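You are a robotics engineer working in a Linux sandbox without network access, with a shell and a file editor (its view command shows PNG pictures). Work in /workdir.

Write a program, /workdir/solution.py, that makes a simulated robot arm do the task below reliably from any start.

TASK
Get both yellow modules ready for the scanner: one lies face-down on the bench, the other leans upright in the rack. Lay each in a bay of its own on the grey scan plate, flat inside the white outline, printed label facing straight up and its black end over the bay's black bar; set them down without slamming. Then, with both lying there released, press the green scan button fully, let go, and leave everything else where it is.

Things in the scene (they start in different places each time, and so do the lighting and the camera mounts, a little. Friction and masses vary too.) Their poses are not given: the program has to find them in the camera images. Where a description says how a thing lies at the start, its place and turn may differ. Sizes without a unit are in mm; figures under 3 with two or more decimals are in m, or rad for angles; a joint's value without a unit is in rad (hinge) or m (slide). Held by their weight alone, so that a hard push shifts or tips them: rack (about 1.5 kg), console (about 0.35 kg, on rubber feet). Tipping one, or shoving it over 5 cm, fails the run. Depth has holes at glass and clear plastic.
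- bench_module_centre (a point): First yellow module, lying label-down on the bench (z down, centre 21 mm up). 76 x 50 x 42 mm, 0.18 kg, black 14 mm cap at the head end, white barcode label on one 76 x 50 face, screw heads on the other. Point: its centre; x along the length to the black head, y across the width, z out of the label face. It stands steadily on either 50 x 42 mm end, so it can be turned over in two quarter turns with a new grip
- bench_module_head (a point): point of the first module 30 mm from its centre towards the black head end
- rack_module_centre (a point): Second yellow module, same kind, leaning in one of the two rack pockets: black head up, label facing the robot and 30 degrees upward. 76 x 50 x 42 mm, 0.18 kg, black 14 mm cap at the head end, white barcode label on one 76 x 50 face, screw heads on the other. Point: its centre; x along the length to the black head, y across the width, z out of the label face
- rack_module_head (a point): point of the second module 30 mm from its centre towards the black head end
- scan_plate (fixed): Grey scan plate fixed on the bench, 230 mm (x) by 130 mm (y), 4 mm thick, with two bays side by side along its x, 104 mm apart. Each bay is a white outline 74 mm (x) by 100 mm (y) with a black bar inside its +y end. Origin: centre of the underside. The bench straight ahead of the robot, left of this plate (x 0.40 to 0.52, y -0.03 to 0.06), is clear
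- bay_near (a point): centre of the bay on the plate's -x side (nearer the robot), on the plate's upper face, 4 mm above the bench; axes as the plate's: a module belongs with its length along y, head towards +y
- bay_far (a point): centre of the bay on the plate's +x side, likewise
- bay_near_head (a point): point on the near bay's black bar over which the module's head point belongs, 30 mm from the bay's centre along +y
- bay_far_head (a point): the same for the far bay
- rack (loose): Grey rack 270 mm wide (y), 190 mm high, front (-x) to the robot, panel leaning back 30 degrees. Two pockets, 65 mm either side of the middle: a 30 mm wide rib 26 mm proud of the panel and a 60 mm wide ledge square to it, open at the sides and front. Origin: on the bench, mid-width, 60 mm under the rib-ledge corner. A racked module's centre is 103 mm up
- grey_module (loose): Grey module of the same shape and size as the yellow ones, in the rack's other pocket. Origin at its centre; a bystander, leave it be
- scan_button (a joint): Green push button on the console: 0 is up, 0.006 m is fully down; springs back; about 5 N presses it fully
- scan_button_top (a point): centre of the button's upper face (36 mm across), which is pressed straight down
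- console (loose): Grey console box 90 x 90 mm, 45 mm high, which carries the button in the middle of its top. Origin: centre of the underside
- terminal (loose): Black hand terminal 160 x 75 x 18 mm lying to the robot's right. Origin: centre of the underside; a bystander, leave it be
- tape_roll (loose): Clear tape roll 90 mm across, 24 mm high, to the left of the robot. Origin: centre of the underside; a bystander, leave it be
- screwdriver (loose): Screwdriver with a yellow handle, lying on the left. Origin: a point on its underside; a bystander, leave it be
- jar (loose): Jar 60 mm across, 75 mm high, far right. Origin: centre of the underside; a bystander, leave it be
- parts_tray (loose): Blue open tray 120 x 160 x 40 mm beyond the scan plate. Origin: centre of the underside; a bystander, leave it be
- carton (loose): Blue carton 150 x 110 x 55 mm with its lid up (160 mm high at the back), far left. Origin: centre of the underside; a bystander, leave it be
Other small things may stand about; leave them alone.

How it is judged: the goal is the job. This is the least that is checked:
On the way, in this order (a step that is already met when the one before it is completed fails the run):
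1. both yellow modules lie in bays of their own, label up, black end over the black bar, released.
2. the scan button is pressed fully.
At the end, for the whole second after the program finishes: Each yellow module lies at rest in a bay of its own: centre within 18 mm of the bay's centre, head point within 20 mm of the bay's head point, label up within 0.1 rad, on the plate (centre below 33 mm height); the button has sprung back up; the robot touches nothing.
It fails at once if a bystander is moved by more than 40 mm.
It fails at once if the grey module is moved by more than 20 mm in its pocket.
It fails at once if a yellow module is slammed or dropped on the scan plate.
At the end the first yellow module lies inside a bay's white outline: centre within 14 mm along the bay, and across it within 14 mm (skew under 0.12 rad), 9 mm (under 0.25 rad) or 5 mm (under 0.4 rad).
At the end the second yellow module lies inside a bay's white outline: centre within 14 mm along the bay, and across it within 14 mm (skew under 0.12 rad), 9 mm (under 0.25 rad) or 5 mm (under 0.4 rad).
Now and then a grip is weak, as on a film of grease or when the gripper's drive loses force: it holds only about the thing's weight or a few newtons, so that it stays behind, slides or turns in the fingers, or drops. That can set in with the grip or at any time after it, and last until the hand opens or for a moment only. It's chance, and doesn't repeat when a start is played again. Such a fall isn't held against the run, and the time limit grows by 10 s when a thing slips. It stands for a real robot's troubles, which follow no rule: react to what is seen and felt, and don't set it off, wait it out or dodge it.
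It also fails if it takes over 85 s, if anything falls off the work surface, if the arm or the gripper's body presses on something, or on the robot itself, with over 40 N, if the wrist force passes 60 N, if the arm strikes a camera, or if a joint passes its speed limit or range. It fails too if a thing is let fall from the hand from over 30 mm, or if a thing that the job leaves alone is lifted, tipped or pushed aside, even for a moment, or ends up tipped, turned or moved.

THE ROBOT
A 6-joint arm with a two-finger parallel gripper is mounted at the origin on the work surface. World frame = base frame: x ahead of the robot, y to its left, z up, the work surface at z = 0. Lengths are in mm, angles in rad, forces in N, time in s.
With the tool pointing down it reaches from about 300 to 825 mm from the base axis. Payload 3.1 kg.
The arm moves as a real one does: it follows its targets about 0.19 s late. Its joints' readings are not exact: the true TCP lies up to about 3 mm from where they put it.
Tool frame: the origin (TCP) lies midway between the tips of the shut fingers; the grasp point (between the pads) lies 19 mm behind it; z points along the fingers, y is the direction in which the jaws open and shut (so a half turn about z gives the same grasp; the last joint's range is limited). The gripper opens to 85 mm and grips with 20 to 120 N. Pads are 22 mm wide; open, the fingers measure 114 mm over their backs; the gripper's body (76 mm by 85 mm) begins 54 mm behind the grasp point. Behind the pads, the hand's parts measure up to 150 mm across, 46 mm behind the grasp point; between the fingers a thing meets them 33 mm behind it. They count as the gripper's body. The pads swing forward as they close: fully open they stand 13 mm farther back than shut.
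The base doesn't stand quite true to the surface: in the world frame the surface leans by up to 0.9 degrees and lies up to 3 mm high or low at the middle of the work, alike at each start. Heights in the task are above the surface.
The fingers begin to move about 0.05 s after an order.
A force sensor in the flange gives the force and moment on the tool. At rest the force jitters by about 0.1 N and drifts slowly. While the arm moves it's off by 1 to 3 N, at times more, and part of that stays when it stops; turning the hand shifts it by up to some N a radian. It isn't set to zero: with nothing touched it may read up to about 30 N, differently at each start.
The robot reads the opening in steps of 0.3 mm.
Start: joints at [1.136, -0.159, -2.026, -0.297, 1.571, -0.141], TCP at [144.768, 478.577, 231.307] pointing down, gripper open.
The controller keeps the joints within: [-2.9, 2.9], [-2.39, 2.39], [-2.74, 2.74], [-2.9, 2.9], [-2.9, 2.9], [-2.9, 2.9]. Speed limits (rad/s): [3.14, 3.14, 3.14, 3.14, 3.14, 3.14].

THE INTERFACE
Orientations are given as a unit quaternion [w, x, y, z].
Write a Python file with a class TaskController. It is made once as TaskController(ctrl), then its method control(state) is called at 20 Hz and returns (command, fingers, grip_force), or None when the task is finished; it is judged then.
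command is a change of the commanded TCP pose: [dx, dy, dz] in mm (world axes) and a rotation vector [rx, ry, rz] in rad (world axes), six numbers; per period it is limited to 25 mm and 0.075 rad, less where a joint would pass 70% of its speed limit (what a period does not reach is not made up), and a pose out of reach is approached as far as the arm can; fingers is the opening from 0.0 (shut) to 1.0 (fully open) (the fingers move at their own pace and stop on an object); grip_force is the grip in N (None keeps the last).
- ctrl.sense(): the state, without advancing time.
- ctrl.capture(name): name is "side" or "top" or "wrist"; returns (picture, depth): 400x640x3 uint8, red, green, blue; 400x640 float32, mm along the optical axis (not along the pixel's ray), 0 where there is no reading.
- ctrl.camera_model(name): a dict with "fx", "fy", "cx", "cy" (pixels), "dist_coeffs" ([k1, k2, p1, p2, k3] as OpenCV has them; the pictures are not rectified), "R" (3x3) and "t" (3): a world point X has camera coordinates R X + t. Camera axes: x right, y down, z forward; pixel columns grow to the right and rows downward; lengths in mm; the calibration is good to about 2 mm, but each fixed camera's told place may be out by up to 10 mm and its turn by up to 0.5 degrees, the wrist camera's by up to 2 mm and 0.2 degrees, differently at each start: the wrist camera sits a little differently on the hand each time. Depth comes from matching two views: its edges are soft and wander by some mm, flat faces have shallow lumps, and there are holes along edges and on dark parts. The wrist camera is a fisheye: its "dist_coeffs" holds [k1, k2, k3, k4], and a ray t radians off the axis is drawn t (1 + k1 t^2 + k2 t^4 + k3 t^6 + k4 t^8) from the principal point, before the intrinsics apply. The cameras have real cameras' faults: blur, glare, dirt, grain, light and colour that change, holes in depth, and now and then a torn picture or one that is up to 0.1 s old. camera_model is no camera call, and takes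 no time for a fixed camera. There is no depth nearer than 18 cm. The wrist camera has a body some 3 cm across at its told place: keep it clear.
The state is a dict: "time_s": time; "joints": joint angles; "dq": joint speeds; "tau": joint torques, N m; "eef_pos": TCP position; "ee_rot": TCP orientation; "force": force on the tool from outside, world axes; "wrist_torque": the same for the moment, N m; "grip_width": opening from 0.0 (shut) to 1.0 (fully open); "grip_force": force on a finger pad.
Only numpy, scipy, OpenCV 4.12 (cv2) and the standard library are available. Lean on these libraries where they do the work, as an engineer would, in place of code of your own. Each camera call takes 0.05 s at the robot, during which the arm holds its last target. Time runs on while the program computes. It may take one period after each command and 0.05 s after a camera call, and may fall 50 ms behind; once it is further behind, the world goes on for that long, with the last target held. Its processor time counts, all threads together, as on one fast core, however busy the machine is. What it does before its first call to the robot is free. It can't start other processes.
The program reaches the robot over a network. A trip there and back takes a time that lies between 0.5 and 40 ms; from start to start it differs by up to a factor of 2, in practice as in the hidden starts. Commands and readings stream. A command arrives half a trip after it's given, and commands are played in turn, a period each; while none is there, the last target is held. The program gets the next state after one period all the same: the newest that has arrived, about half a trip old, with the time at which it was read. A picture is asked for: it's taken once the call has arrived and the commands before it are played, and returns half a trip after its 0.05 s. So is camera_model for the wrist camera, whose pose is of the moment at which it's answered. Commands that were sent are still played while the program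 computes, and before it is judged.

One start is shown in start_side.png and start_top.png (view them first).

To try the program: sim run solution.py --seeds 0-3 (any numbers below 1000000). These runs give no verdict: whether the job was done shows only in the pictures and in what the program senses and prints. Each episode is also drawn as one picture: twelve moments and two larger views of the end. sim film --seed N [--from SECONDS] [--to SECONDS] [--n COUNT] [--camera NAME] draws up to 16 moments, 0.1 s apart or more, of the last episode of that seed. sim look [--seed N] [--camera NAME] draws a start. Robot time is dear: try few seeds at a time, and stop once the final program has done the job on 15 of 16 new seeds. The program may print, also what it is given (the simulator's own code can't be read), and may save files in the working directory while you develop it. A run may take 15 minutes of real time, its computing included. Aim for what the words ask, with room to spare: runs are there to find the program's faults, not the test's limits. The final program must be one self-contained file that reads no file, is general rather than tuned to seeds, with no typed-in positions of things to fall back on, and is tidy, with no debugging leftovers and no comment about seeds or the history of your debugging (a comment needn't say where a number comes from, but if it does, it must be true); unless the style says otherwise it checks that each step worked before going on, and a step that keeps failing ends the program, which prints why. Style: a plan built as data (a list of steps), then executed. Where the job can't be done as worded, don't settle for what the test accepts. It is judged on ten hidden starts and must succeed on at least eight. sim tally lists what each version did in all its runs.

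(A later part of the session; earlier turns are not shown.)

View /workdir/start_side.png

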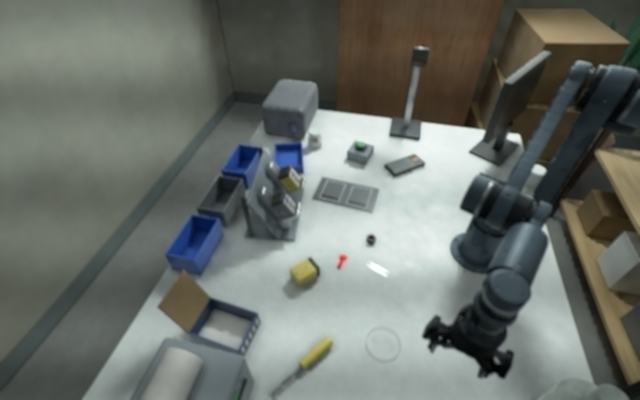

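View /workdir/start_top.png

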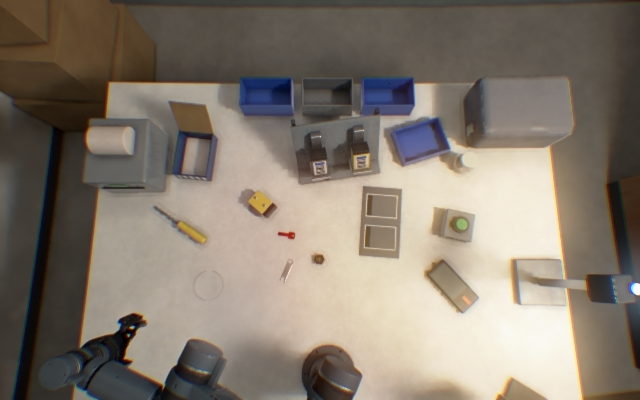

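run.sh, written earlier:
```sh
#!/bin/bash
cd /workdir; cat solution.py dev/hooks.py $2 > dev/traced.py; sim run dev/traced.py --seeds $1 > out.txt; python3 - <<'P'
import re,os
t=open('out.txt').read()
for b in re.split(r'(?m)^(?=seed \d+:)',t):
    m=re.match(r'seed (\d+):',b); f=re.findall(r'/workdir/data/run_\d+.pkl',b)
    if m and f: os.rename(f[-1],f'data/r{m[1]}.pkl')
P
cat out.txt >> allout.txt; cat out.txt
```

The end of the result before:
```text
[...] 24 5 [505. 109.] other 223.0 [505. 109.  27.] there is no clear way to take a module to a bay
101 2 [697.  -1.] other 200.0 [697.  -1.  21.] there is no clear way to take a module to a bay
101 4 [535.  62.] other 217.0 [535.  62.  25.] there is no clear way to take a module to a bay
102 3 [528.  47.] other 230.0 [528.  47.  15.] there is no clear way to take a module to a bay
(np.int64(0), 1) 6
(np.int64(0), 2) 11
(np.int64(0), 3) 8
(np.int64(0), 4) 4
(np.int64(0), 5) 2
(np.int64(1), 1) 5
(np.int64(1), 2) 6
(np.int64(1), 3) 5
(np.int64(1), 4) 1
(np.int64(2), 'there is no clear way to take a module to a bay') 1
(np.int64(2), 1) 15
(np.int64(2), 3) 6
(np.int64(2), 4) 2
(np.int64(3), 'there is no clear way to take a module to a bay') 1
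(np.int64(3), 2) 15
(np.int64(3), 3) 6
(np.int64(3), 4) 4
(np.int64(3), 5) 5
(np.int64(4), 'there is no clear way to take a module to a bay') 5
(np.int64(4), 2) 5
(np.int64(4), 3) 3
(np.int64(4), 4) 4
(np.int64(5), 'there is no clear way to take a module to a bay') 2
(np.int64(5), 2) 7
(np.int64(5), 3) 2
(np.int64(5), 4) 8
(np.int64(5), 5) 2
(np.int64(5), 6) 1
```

```bash
cd /workdir; PYTHONPATH=dev python3 - <<'EOF'
from ed import *
rep('''    rests, rest_costs = regrip_poses(obstacles.bench, plate, module, others, ON_END + ON_FACE[:2])
''','''    as_it_lies = [face for face in ON_FACE[1:] if face[2] @ module[2, :3] > 0.7]
    rests, rest_costs = regrip_poses(obstacles.bench, plate, module, others, ON_END + ON_FACE[:1] + as_it_lies)
''')
rep("for chosen in (lay.min(0) < np.inf, GRIP_COSTS < 1):  # the second, wider search only if need be",
    "for chosen in (lay.min(0) < np.inf, np.full(len(GRIPS), True)):  # the wider search only if need be")
save()
EOF
export OPENBLAS_NUM_THREADS=1; python3 dev/t7.py 8 16 21 24 27 100 101 102 103 | grep -v "^(np.int64(.), [0-9])"; python3 dev/t3.py | grep -o "cpu.*" | sort | tail -3
cat > dev/drop.py <<'EOF'

_carry=Job.carry; N=[0,None]
def carry(self,target):
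    N[0]+=1
    if N[1] is None: N[1]=np.random.default_rng(time.time_ns()%9999); N.append(N[1].integers(1,4))
    if N[0]!=N[2]:
        yield from _carry(self,target); return
    at=N[1].integers(14,32); say('INJECT at tick',at)
    try:
        for i,_ in enumerate(_carry(self,target)):
            self.robot.opening=53 if at<=i<at+5 else 0
            if i==at: say('  drop from',self.robot.tool[:3,3])
            yield
    finally: self.robot.opening=0
Job.carry=carry
EOF
dev/run.sh 104-107 dev/drop.py
```

```text
8 4 [ 500. -223.] other 76.0 [ 500. -223.   23.] there is no clear way to take a module to a bay
101 2 [697.  -1.] other 200.0 [697.  -1.  21.] there is no clear way to take a module to a bay
102 3 [528.  47.] other 230.0 [528.  47.  15.] there is no clear way to take a module to a bay
(np.int64(2), 'there is no clear way to take a module to a bay') 1
(np.int64(3), 'there is no clear way to take a module to a bay') 1
(np.int64(4), 'there is no clear way to take a module to a bay') 1
cpu 0.44 0.01
cpu 0.47 0.00
cpu 0.85 0.02
seed 104: ran (77.23 s, 5.54 s of it while the program computed)
  peaks (forces smoothed over 0.04 s; joint_speed as a share of its limit): {'wrist_N': 18.01, 'joint_speed': 0.53}
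  printed:
    [  4.4] survey plate [ 566.   -112.13    1.1 ] btn [ 467.89 -427.     63.79] [634.3  66.3  99.7] [0.52 0.12 0.85] [-0.82 -0.2   0.53] [332.5 316.7  21.1] [ 0.51 -0.86  0.  ] [ 0. -0. -1.]
    [  4.4] TRANSFER 0 -> [ 618.  -114.1   22.1] [0.04 1.   0.  ] [0. 0. 1.] tilts [33. 25.] gaps [20. 21.] cost 3.4
    [  7.1] aim [635.2  66.1 100.2] [0.51 0.14 0.85] [-0.83 -0.17  0.52]
    [ 14.3] lower z [ 618.99 -114.73   23.05]
    [ 16.2] release [ 617.7 -114.9   22.7] [ 0.08  1.   -0.  ] [-0. -0.  1.] bay off [-0.8  0.2  0.6] -0.04
    [ 16.2] TRANSFER 1 -> [492.   32.   35.9] [0. 0. 1.] [-0. -1.  0.] tilts [45. 45.] gaps [19. 16.] cost 19.3
    [ 18.6] aim [331.1 316.   20.6] [ 0.52 -0.85 -0.  ] [ 0. -0. -1.]
    [ 21.6]    held [-12.    5.4] -12.5 ev 0.16 felt
    [ 21.6]    held None
    lay the modules in the bays: lift it: it has moved out of sight in the fingers; trying again
    lay the modules in the bays: put the module down: it has slipped out of the fingers; trying again
    [ 26.4] search [339.4 300.5  21.5] [ 0.53 -0.85  0.  ] [ 0.  0. -1.]
    [ 26.4] recover [339.4 300.5  21.5] [ 0.53 -0.85  0.  ] [ 0.  0. -1.]
    [ 26.4] TRANSFER 1 -> [492.   32.   35.9] [0. 0. 1.] [-0. -1.  0.] tilts [45. 45.] gaps [20. 16.] cost 19.2
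    [ 28.4] aim [337.8 302.3  20.3] [ 0.52 -0.85  0.  ] [ 0. -0. -1.]
    [ 35.5] lower z [492.78  31.75  36.74]
    [ 37.3] release [491.2  32.5  37.2] [0. 0. 1.] [-0.01 -1.   -0.  ]
    [ 37.3] TRANSFER 1 -> [ 514.  -110.2   22.1] [0.04 1.   0.  ] [0. 0. 1.] tilts [50. 40.] gaps [26. 17.] cost 4.7
    [ 41.1] aim [493.8  34.7  37. ] [ 0. -0.  1.] [ 0.03 -1.   -0.  ]
    [ 44.1] INJECT at tick 22
    [ 45.4]   drop from [507.36 -50.75  65.25]
    lay the modules in the bays: carry it: it has slipped out of the fingers; trying again
    [ 49.8] search [509.4 -50.   22.8] [ 0.4   0.92 -0.  ] [-0. -0.  1.]
    [ 49.8] recover [509.4 -50.   22.8] [ 0.4   0.92 -0.  ] [-0. -0.  1.]
    [ 49.8] TRANSFER 1 -> [ 514.  -110.2   22.1] [0.04 1.   0.  ] [0. 0. 1.] tilts [0. 0.] gaps [24. 24.] cost 1.1
    [ 51.4] aim [509.3 -50.   22.4] [ 0.4   0.92 -0.  ] [0. 0. 1.]
    [ 54.4]    held [ 2.  -2.3] 1.4 ev 0.01 felt
    lay the modules in the bays: lift it: it is slipping in the fingers; trying again
    [ 56.7] put_down
    [ 58.4] release [511.2 -51.8  23.2] [0.39 0.92 0.  ] [-0.  0.  1.]
    [ 58.4] recover [511.2 -51.8  23.2] [0.39 0.92 0.  ] [-0.  0.  1.]
    [ 58.4] TRANSFER 1 -> [ 514.  -110.2   22.1] [0.04 1.   0.  ] [0. 0. 1.] tilts [5. 5.] gaps [24. 23.] cost 0.7
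    [ 59.6] aim [510.6 -51.5  22.6] [ 0.38  0.92 -0.  ] [-0.  0.  1.]
    [ 65.6] lower z [ 514.77 -110.34   22.87]
    [ 67.4] release [ 516.6 -110.8   22.9] [0.04 1.   0.  ] [-0.  0.  1.] bay off [-0.6 -2.6  0.8] -0.004
    [ 69.0] inspect_bays [ 568.   -110.13    1.1 ] bay off [ 0.8 -1.3 -0.6] -0.028 bay off [-3.2 -0.7  0.1] 0.01
    [ 75.6] press_button [ 467.13 -426.93   63.78]
    Done: both modules lie in their bays and the scan button was pressed.
    weak at [21.62 30.86 53.63] until [21.62 35.43 56.69]
    /workdir/data/run_1799224209886789933.pkl
seed 105: ran (58.08 s, 4.07 s of it while the program computed)
  peaks (forces smoothed over 0.04 s; joint_speed as a share of its limit): {'wrist_N': 15.24, 'joint_speed': 0.59}
  printed:
    [  4.4] survey plate [ 513.99 -218.12   -0.95] btn [ 548.78 -397.58   61.6 ] [439.6 362.2  19.9] [-0.03 -1.   -0.  ] [-0.  0. -1.] [650.9 -45.8  98.9] [0.54 0.03 0.84] [-0.84 -0.04  0.54]
    [  4.4] TRANSFER 1 -> [ 566.  -217.7   20. ] [-0.01  1.    0.  ] [0. 0. 1.] tilts [33. 25.] gaps [22. 16.] cost 3.4
    [  6.9] aim [651.4 -46.3 100. ] [0.52 0.02 0.86] [-0.85 -0.05  0.52]
    [ 14.1] lower z [ 566.6  -218.28   21.85]
    [ 15.9] release [ 567.3 -218.8   21.4] [-0.  1.  0.] [-0. -0.  1.] bay off [-1.1 -1.3  1.3] -0.005
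    [ 15.9] TRANSFER 0 -> [439.6 362.2  36.9] [-0.  0. -1.] [-0.69  0.73  0.  ] tilts [45. 45.] gaps [20. 26.] cost 21.3
    [ 18.8] aim [439.7 360.9  20. ] [-0.03 -1.    0.  ] [ 0. -0. -1.]
    [ 26.0] lower z [440.25 362.74  38.42]
    [ 27.9] release [442.5 362.1  37.2] [-0. -0. -1.] [-0.69  0.72  0.  ]
    [ 27.9] TRANSFER 0 -> [ 462.  -218.6   20. ] [-0.01  1.    0.  ] [0. 0. 1.] tilts [45. 45.] gaps [26. 19.] cost 5.6
    [ 30.3] aim [442.5 361.5  37.6] [-0.  0. -1.] [-0.69  0.73  0.  ]
    [ 33.3] INJECT at tick 27
    [ 34.8]   drop from [456.32   2.81  57.53]
    lay the modules in the bays: carry it: it has slipped out of the fingers; trying again
    [ 39.3] search [462.1 -92.   17.3] [-0.36  0.93 -0.  ] [-0.  0.  1.]
    [ 39.3] recover [462.1 -92.   17.3] [-0.36  0.93 -0.  ] [-0.  0.  1.]
    [ 39.3] TRANSFER 0 -> [ 462.  -218.6   20. ] [-0.01  1.    0.  ] [0. 0. 1.] tilts [15. 15.] gaps [19. 22.] cost 1.2
    [ 41.2] aim [464.1 -91.2  18.3] [-0.35  0.94 -0.  ] [ 0. -0.  1.]
    [ 47.0] lower z [ 463.46 -219.7    22.53]
    [ 48.9] release [ 464.3 -219.2   22. ] [-0.01  1.   -0.  ] [0. 0. 1.] bay off [-0.6 -2.3  1.9] 0.002
    [ 50.6] inspect_bays [ 512.99 -218.12   -0.95] bay off [-0.9 -2.7  1.2] -0.005 bay off [-0.3 -2.6  0.1] 0.004
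    [ 56.6] press_button [ 546.49 -398.     62.02]
    Done: both modules lie in their bays and the scan button was pressed.
    weak at [] until []
    /workdir/data/run_1799224176946667502.pkl
seed 106: ran (50.74 s, 3.63 s of it while the program computed)
  peaks (forces smoothed over 0.04 s; joint_speed as a share of its limit): {'wrist_N': 13.69, 'joint_speed': 0.57}
  printed:
    [  4.5] survey plate [ 438.01 -235.13    2.36] btn [ 490.1  -404.33   64.42] [412.2 262.2  22.2] [-0.42 -0.91 -0.  ] [-0.  0. -1.] [575.1 -67.7 101.7] [0.53 0.05 0.84] [-0.84 -0.03  0.54]
    [  4.5] TRANSFER 1 -> [ 386.9 -225.6   23.4] [0.18 0.98 0.  ] [0. 0. 1.] tilts [33. 25.] gaps [22. 21.] cost 3.3
    [  7.2] aim [574.7 -68.8 100.6] [ 0.51 -0.01  0.86] [-0.86 -0.01  0.51]
    [ 14.6] lower z [ 387.55 -226.65   24.06]
    [ 16.5] release [ 387.5 -225.5   24.1] [0.18 0.98 0.  ] [-0. -0.  1.] bay off [ 0.2 -0.6  0.8] 0.005
    [ 16.5] TRANSFER 0 -> [428.   32.   37.6] [ 0. -0. -1.] [ 0.26 -0.97  0.  ] tilts [40. 50.] gaps [19. 26.] cost 21.6
    [ 19.0] aim [408.9 260.2  20.1] [-0.45 -0.89  0.  ] [-0.  0. -1.]
    [ 22.0] INJECT at tick 26
    [ 23.5]   drop from [418.9  162.29  62.38]
    [ 25.1]    held [1.1 4.6] 6.4 ev 0.0 felt
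    [ 26.9] lower z [428.8   31.74  42.34]
    [ 28.9] release [433.1  26.2  37. ] [ 0. -0. -1.] [ 0.38 -0.92 -0.  ]
    [ 28.9] TRANSFER 0 -> [ 489.1 -244.7   23.4] [0.18 0.98 0.  ] [0. 0. 1.] tilts [45. 45.] gaps [14. 18.] cost 5.6
    [ 31.3] aim [432.7  25.5  36.3] [ 0. -0. -1.] [ 0.37 -0.93 -0.  ]
    [ 39.1] lower z [ 490.03 -245.     22.3 ]
    [ 41.0] release [ 489.2 -245.9   22.6] [0.19 0.98 0.  ] [-0. -0.  1.] bay off [-1.2 -0.3 -0.8] -0.008
    [ 42.9] inspect_bays [ 436.01 -236.13    2.36] bay off [ 1.4 -2.1 -0.7] -0.006 bay off [ 2.3 -1.5  0.4] 0.013
    [ 49.2] press_button [ 487.8  -404.28   64.13]
    Done: both modules lie in their bays and the scan button was pressed.
    weak at [] until []
    /workdir/data/run_1799224169481238123.pkl
seed 107: ran (73.08 s, 5.12 s of it while the program computed)
  peaks (forces smoothed over 0.04 s; joint_speed as a share of its limit): {'wrist_N': 16.66, 'joint_speed': 0.53}
  printed:
    [  4.4] survey plate [ 511.99 -212.12   -0.31] btn [ 496.94 -384.56   62.53] [425.  204.2  17.8] [-0. -1. -0.] [-0.  0. -1.] [589.6  16.9  99.7] [0.52 0.15 0.84] [-0.81 -0.23  0.54]
    [  4.4] TRANSFER 1 -> [ 563.5 -204.7   20.7] [-0.14  0.99  0.  ] [0. 0. 1.] tilts [27. 30.] gaps [21.  8.] cost 5.8
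    [  7.2] aim [590.3  15.6  99.2] [0.5  0.16 0.85] [-0.82 -0.23  0.53]
    [ 10.2] INJECT at tick 30
    [ 11.9]   drop from [ 570.02 -151.01  149.4 ]
    lay the modules in the bays: carry it: it has slipped out of the fingers; trying again
    [ 16.4] search [ 478.4 -191.3   20.6] [-0.49  0.87 -0.  ] [ 0. -0. -1.]
    [ 16.4] recover [ 478.4 -191.3   20.6] [-0.49  0.87 -0.  ] [ 0. -0. -1.]
    [ 16.4] TRANSFER 1 -> [428.   -2.   34.9] [ 0.  0. -1.] [0. 1. 0.] tilts [40. 50.] gaps [15. 26.] cost 21.0
    [ 19.8] aim [ 478.3 -190.8   20.6] [-0.5   0.87  0.  ] [ 0.  0. -1.]
    [ 27.5] lower z [429.12  -2.04  35.76]
    [ 29.4] release [428.5  -3.2  35.2] [-0. -0. -1.] [-0.  1. -0.]
    [ 29.4] TRANSFER 1 -> [ 460.5 -219.5   20.7] [-0.14  0.99  0.  ] [0. 0. 1.] tilts [45. 45.] gaps [22. 23.] cost 5.3
    [ 31.9] aim [428.2  -5.5  35.6] [-0.  0. -1.] [ 0.02  1.   -0.  ]
    [ 38.9] lower z [ 461.25 -219.94   21.65]
    [ 40.7] release [ 460.9 -220.    21.4] [-0.14  0.99 -0.  ] [-0. -0.  1.] bay off [-0.6 -0.3  0.7] 0.002
    [ 40.7] TRANSFER 0 -> [428.   -2.   34.9] [ 0.  0. -1.] [0. 1. 0.] tilts [45. 45.] gaps [18. 26.] cost 22.1
    [ 43.5] aim [424.8 202.5  19.2] [ 0.03 -1.   -0.  ] [ 0.  0. -1.]
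    [ 50.4] lower z [429.27  -2.19  35.92]
    [ 52.2] release [428.4  -3.   35.3] [-0. -0. -1.] [-0.  1. -0.]
    [ 52.2] TRANSFER 0 -> [ 563.5 -204.7   20.7] [-0.14  0.99  0.  ] [0. 0. 1.] tilts [45. 45.] gaps [26. 18.] cost 5.3
    [ 54.6] aim [428.5  -4.9  35.4] [ 0. -0. -1.] [0.01 1.   0.  ]
    [ 61.6] lower z [ 564.24 -205.07   21.1 ]
    [ 63.4] release [ 563.8 -206.1   20.3] [-0.13  0.99  0.  ] [-0.  0.  1.] bay off [-1.4 -0.2 -0.4] -0.011
    [ 65.5] inspect_bays [ 508.99 -212.12   -0.31] bay off [-1.3 -3.  -0.4] 0.005 bay off [-1.3 -2.9  0.4] 0.003
    [ 71.6] press_button [ 493.38 -384.59   62.27]
    Done: both modules lie in their bays and the scan button was pressed.
    weak at [] until []
    /workdir/data/run_1799224192242944703.pkl
seed 104 drawn, picture: /workdir/pics/film_22_104.png
seed 105 drawn, picture: /workdir/pics/film_22_105.png
seed 106 drawn, picture: /workdir/pics/film_22_106.png
seed 107 drawn, picture: /workdir/pics/film_22_107.png
4 run
```

```bash
cd /workdir; python3 dev/show.py 106 18 32; cp m.png m4.png; python3 dev/show.py 104 18 60; python3 dev/ends.py 104 105 106 107; python3 -c "
import cv2,numpy as np
cv2.imwrite('m.png',np.vstack([cv2.imread('m4.png'),cv2.imread('m.png')]))"
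```

View /workdir/m.png

View /workdir/m2.png

View /workdir/m3.png

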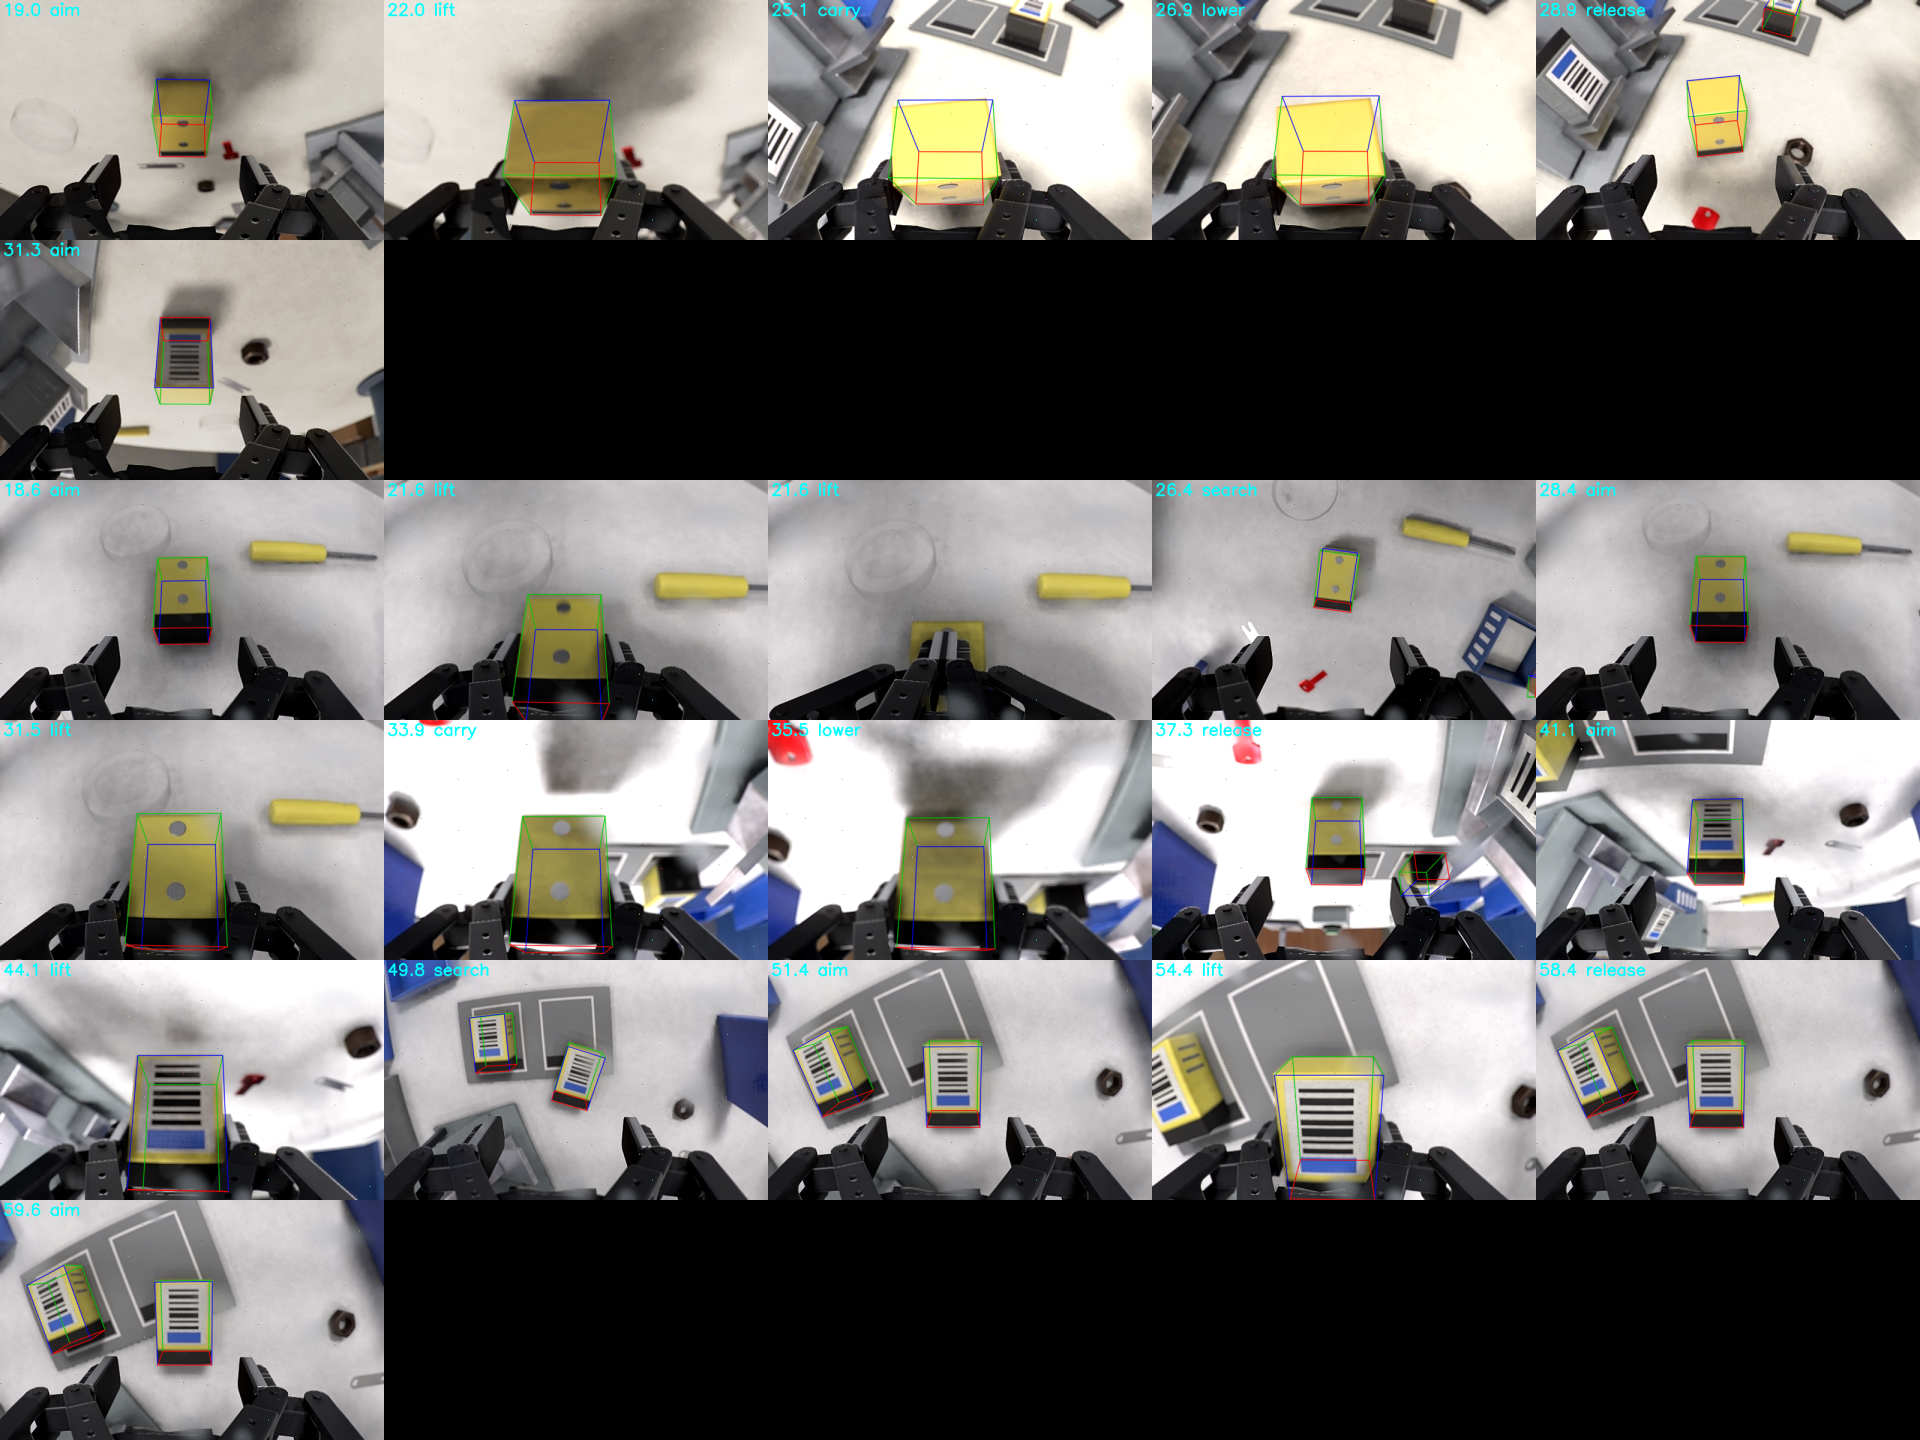

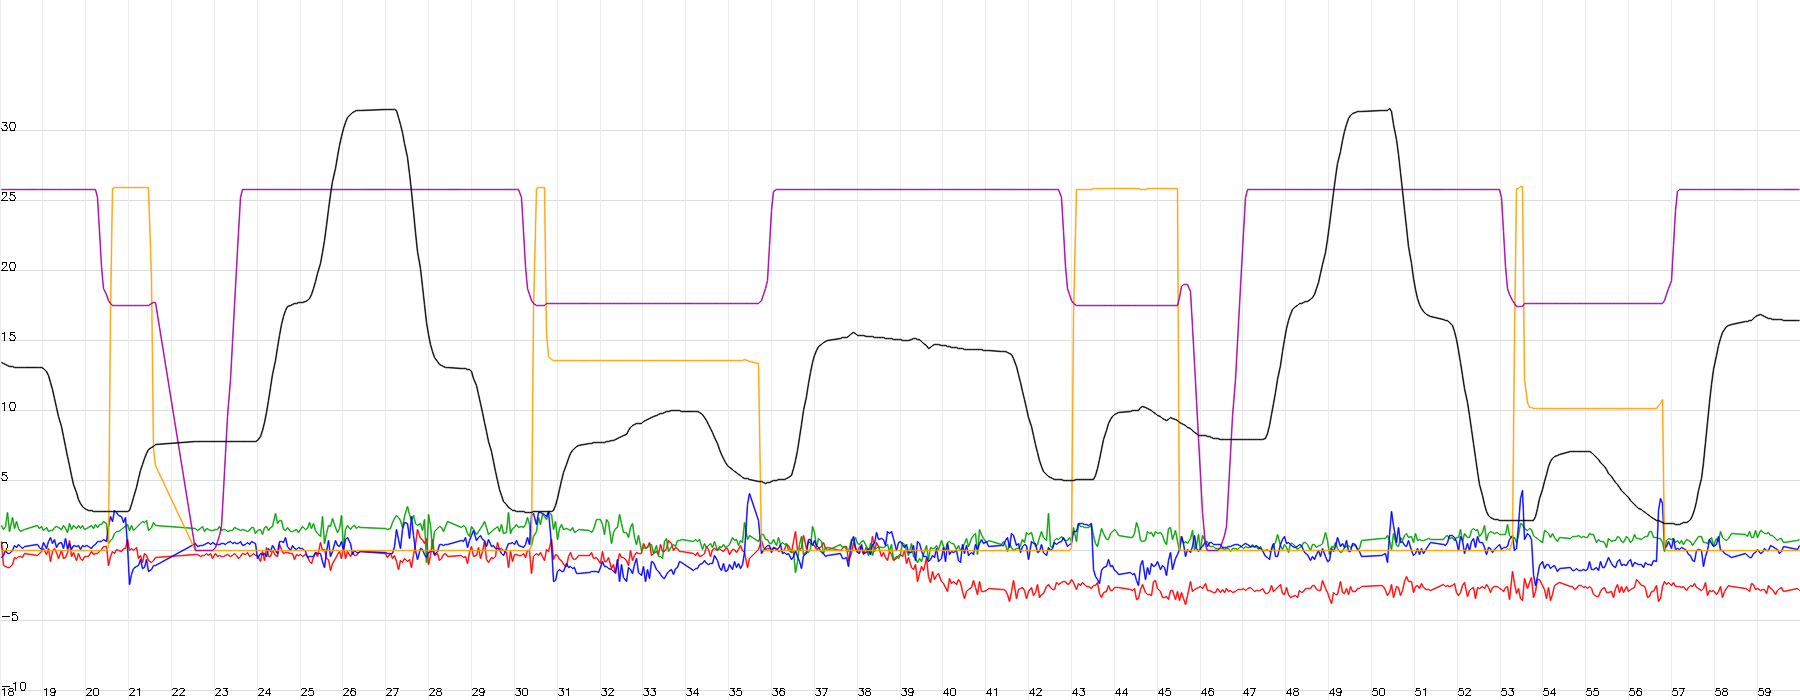

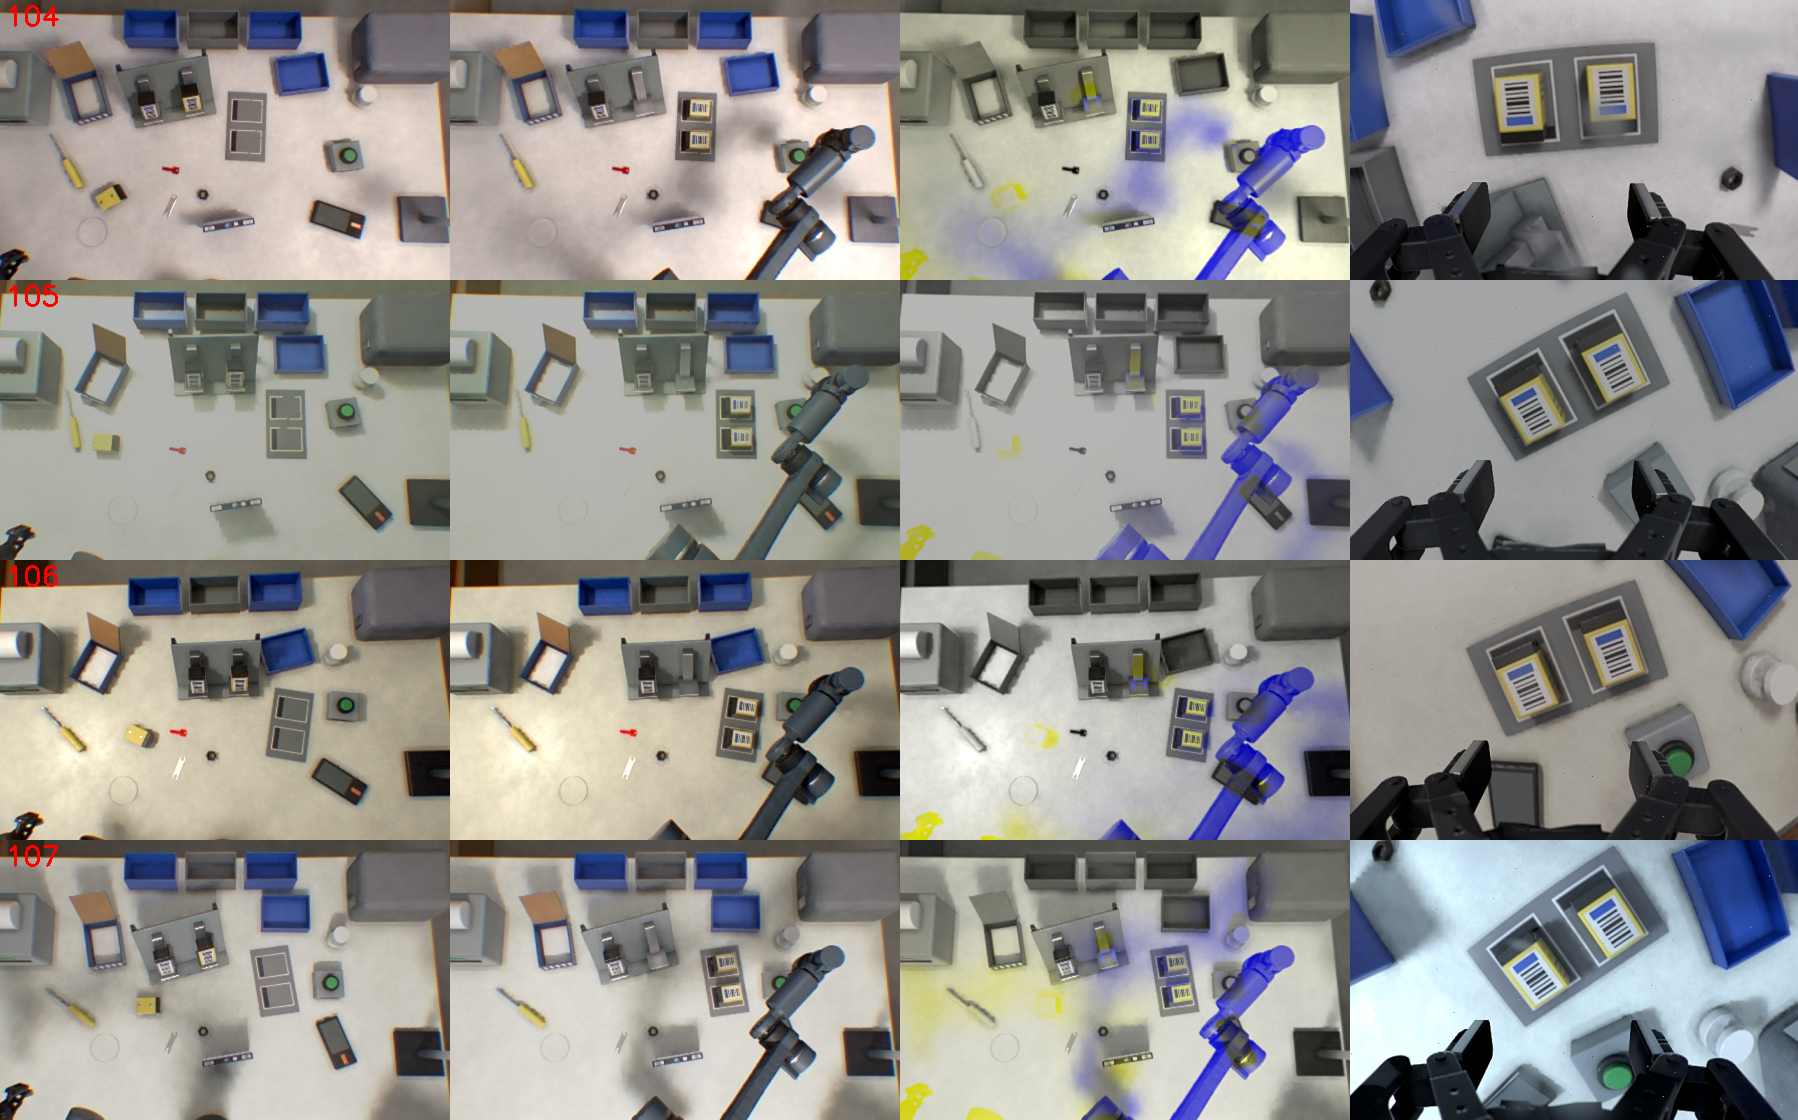

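```bash
cd /workdir; PYTHONPATH=dev python3 - <<'EOF'
from ed import *
rep("> GRIP_FORCE / 2","> 0.8 * GRIP_FORCE")
between('''    def grip(self, grip):''','''    def feel_grip''','''    def pick_up(self, grip):
        """Grip the module and lift it a little. A grip that feels weak is made anew on the spot."""
        tool, hold = self.robot.target, np.linalg.inv(grip)
        for _ in range(3):
            yield from self.robot.close_on(gripped_width(hold))
            if abs(self.robot.width - gripped_width(hold)) > 4:
                raise StepFailed("it is not between the fingers")
            if self.robot.grips_firmly:
                self.hold, self.weakened, self.suspect = hold, False, False
                yield from self.robot.move_straight(raised(tool, HOVER), APPROACH, check=self.feel_grip)
                slide, turned = self.measure_slip()
                if slide > 6 or turned:
                    raise StepFailed("it is slipping in the fingers")
                if self.robot.grips_firmly:
                    return
                yield from self.robot.descend(HOVER - slide, 6, TOUCH_FORCE, unsure=self.feel_grip)
                if self.measure_slip()[1]:
                    raise StepFailed("it has turned in the fingers")
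                self.hold = None
            print("the grip feels weak; gripping again")
            yield from self.robot.open()
            yield from self.robot.move_straight(tool, LOWER)
        raise StepFailed("the grip stays weak")

''')
between('''    def lift(self):''','''    def carry(self''','')
between('''            Step("grip it"''','''            Step("carry it"''','''            Step("pick it up", partial(self.pick_up, transfer.grip)),
''')
rep("if len(seen) > 1 or seen and moves[0][0] < 35:","if seen and min(moves)[0] < (120 if len(seen) > 1 else 35):")
rep("tries=7","tries=8")
save()
EOF
sed -i "s/_wrap('grip',lambda[^;]*$/_wrap('pick_up')/; s/_wrap('lift'); //; s/('lift','carry'/('pick_up','carry'/" dev/hooks.py; grep -n "_wrap(" dev/hooks.py
cat > dev/t8.py <<'EOF'
from show import *
om=S.match_plate; SC=[]
def mp(*a):
    r=om(*a); SC.append(round(r[0],2)); return r
S.match_plate=mp
for s in sys.argv[1:]:
    L,P,E=load(s); W=[p['v'] for p in P[1:3]]; b=Bench(W); SC.clear()
    pl=find_plate(W[1],b); find_plate(P[0]['v'],Bench([P[0]['v']]),pl); find_plate(W[0],b)
    print(s,'plate',SC,[[(round(float(c),2),*m[:3,3].round().astype(int).tolist()) for c,m in find_modules(v,b)] for v in W])
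    cs=[];odd=[]
    for p in P[3:-2]:
        if p['hold'] is None:
            for c,m in find_modules(p['v'],b,p['mods']):
                d=[difference(m,k) for k in p['mods']]
                if d[p['active']][0]<15: cs.append(round(float(c),2))
                elif min(d)[0]>15 or min(d)[1]>.2: odd.append((round(p['t'],1),p['step'],round(float(c),2),m[:3,3].round().tolist()))
    print('    ',cs,odd)
EOF
export OPENBLAS_NUM_THREADS=1; python3 dev/t8.py 8 16 21 24 27 100 101 102 103 104 105 106 107
```

```text
8:def _wrap(name,after=None):
19:_wrap('survey',lambda j:('plate',j.plate[:3,3],'btn',j.button,*mp(j.modules[0]),*mp(j.modules[1])))
20:_wrap('aim',lambda j:mp(j.module)); _wrap('pick_up')
21:_wrap('lower',lambda j:('z',(j.robot.tool@j.hold)[:3,3]))
22:_wrap('release',lambda j:(*mp(j.module),*inbay(j,j.module)))
23:_wrap('inspect_bays',lambda j:(j.plate[:3,3],*inbay(j,j.modules[0]),*inbay(j,j.modules[1])))
24:for n in('recover','search'): _wrap(n,lambda j:mp(j.module))
25:_wrap('put_down'); _wrap('press_button',lambda j:(j.button,)); _wrap('carry'); _wrap('reach')
8 plate [0.7, 0.87, 0.87, 0.77, 0.72, 0.23, 0.22, 0.2] [[(-0.26, 442, 164, 21), (-0.17, 585, -109, 100)], [(-0.16, 584, -110, 101), (-0.27, 442, 162, 19)]]
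     [-0.37, -0.41, -0.39, -0.42, -0.42, -0.39, -0.41, -0.43, -0.38, -0.39] [(27.2, 'release', 0.54, [777.0, 388.0, 59.0]), (27.2, 'release', 0.27, [758.0, 340.0, 71.0])]
16 plate [0.62, 0.72, 0.74, 0.72, 0.68, 0.16, 0.17, 0.16] [[(-0.3, 455, 77, 19), (-0.18, 569, -40, 100)], [(-0.25, 452, 78, 18), (-0.16, 568, -41, 101)]]
     [-0.37, -0.41, -0.4, -0.41, -0.4, -0.4, -0.42, -0.42, -0.43, -0.41, -0.37, -0.39, -0.41, 0.13] [(38.1, 'aim', 0.78, [-34.0, -1501.0, 28.0])]
21 plate [0.62, 0.74, 0.76, 0.83, 0.76, 0.16, 0.15, 0.13] [[(-0.27, 525, 304, 20), (-0.11, 534, -61, 101)], [(-0.14, 531, -62, 101)]]
     [-0.39, -0.39, -0.37, -0.4, -0.43, -0.43, -0.34, -0.33, -0.32, 0.13] [(18.5, 'aim', 0.31, [766.0, 412.0, 70.0]), (18.5, 'aim', 0.03, [768.0, 393.0, 71.0])]
24 plate [0.62, 0.71, 0.71, 0.78, 0.72, 0.26, 0.32, 0.33] [[(-0.28, 528, 185, 22), (-0.12, 642, 84, 103)], [(-0.23, 640, 80, 103)]]
     [-0.39, -0.42, -0.36, -0.21, -0.41, -0.34, -0.37, -0.36, -0.39] [(6.9, 'aim', 0.29, [799.0, 376.0, 85.0])]
27 plate [0.77, 0.89, 0.87, 0.83, 0.77, 0.16, 0.14, 0.13] [[(-0.28, 556, 244, 19), (-0.09, 659, 193, 101)], [(0.07, 656, 191, 97), (0.04, 552, 243, 16)]]
     [-0.41, -0.41, -0.42, -0.43, -0.4, -0.42, -0.43, -0.41, -0.37, -0.36, -0.4, 0.26] [(13.6, 'release', 0.49, [546.0, 248.0, 26.0])]
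100 plate [0.81, 0.88, 0.88, 0.81, 0.76, 0.23, 0.2, 0.18] [[(-0.28, 499, 166, 18), (-0.12, 663, -108, 99)], [(-0.16, 661, -110, 99), (-0.22, 498, 164, 17)]]
     [-0.38, -0.43, -0.41, -0.41, -0.39, -0.42, -0.33, -0.32, -0.36, 0.42] []
101 plate [0.7, 0.84, 0.89, 0.81, 0.76, 0.2, 0.22, 0.21] [[(-0.15, 361, 334, 24), (-0.15, 646, 120, 104)], [(-0.13, 644, 118, 101)]]
     [-0.37, -0.41, -0.4, -0.39, -0.43, -0.44, -0.38, -0.38, -0.37] []
102 plate [0.7, 0.85, 0.9, 0.76, 0.72, 0.16, 0.15, 0.14] [[(-0.25, 401, 318, 17), (-0.26, 614, 144, 98)], [(-0.08, 611, 144, 97)]]
     [-0.38, -0.42, -0.4, -0.42, -0.41, -0.4, -0.37, -0.42, -0.37, 0.22] [(19.1, 'aim', 0.38, [763.0, 297.0, 67.0])]
103 plate [0.8, 0.92, 0.91, 0.85, 0.78, 0.19, 0.18, 0.17] [[(-0.15, 342, 402, 22), (-0.23, 635, 154, 102)], [(-0.06, 632, 153, 101)]]
     [-0.36, -0.41, -0.43, -0.41, -0.43, -0.42, -0.37, -0.4, -0.38] []
104 plate [0.66, 0.88, 0.87, 0.81, 0.75, 0.18, 0.2, 0.19] [[(-0.08, 636, 69, 101), (0.12, 326, 332, 26)], [(-0.17, 634, 66, 100)]]
     [-0.34, -0.38, -0.41, -0.4, -0.39, -0.39, -0.39, -0.4, -0.41, -0.44, -0.39, -0.32, -0.37] [(26.4, 'search', -0.35, [339.0, 300.0, 22.0]), (26.4, 'search', 0.53, [777.0, 407.0, 58.0]), (49.8, 'search', -0.35, [509.0, -50.0, 23.0])]
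105 plate [0.72, 0.9, 0.91, 0.8, 0.75, 0.19, 0.17, 0.16] [[(-0.25, 440, 362, 20), (-0.22, 654, -44, 99)], [(-0.23, 651, -46, 99)]]
     [-0.43, -0.43, -0.41, -0.44, -0.43, -0.44, -0.46, -0.37, -0.35, -0.4, 0.25] [(18.8, 'aim', 0.52, [738.0, 331.0, 56.0]), (30.3, 'aim', 0.25, [754.0, 367.0, 72.0]), (39.3, 'search', -0.38, [462.0, -92.0, 17.0])]
106 plate [0.65, 0.82, 0.83, 0.76, 0.71, 0.24, 0.23, 0.22] [[(-0.29, 412, 262, 22), (-0.15, 577, -65, 100), (0.53, 735, 344, 74)], [(-0.21, 575, -68, 102), (-0.0, 408, 258, 21)]]
     [-0.38, -0.43, -0.42, -0.41, -0.4, -0.39, -0.39, -0.38, -0.37, -0.29] []
107 plate [0.87, 0.91, 0.91, 0.82, 0.76, 0.16, 0.15, 0.14] [[(-0.25, 429, 207, 18), (-0.1, 593, 18, 100)], [(-0.17, 590, 17, 100), (-0.25, 425, 204, 18)]]
     [-0.35, -0.42, -0.42, -0.43, -0.4, -0.4, -0.42, -0.43, -0.4, -0.4, -0.42, -0.37, -0.13] [(7.2, 'aim', 0.53, [752.0, 345.0, 85.0]), (16.4, 'search', -0.33, [478.0, -191.0, 21.0])]
```

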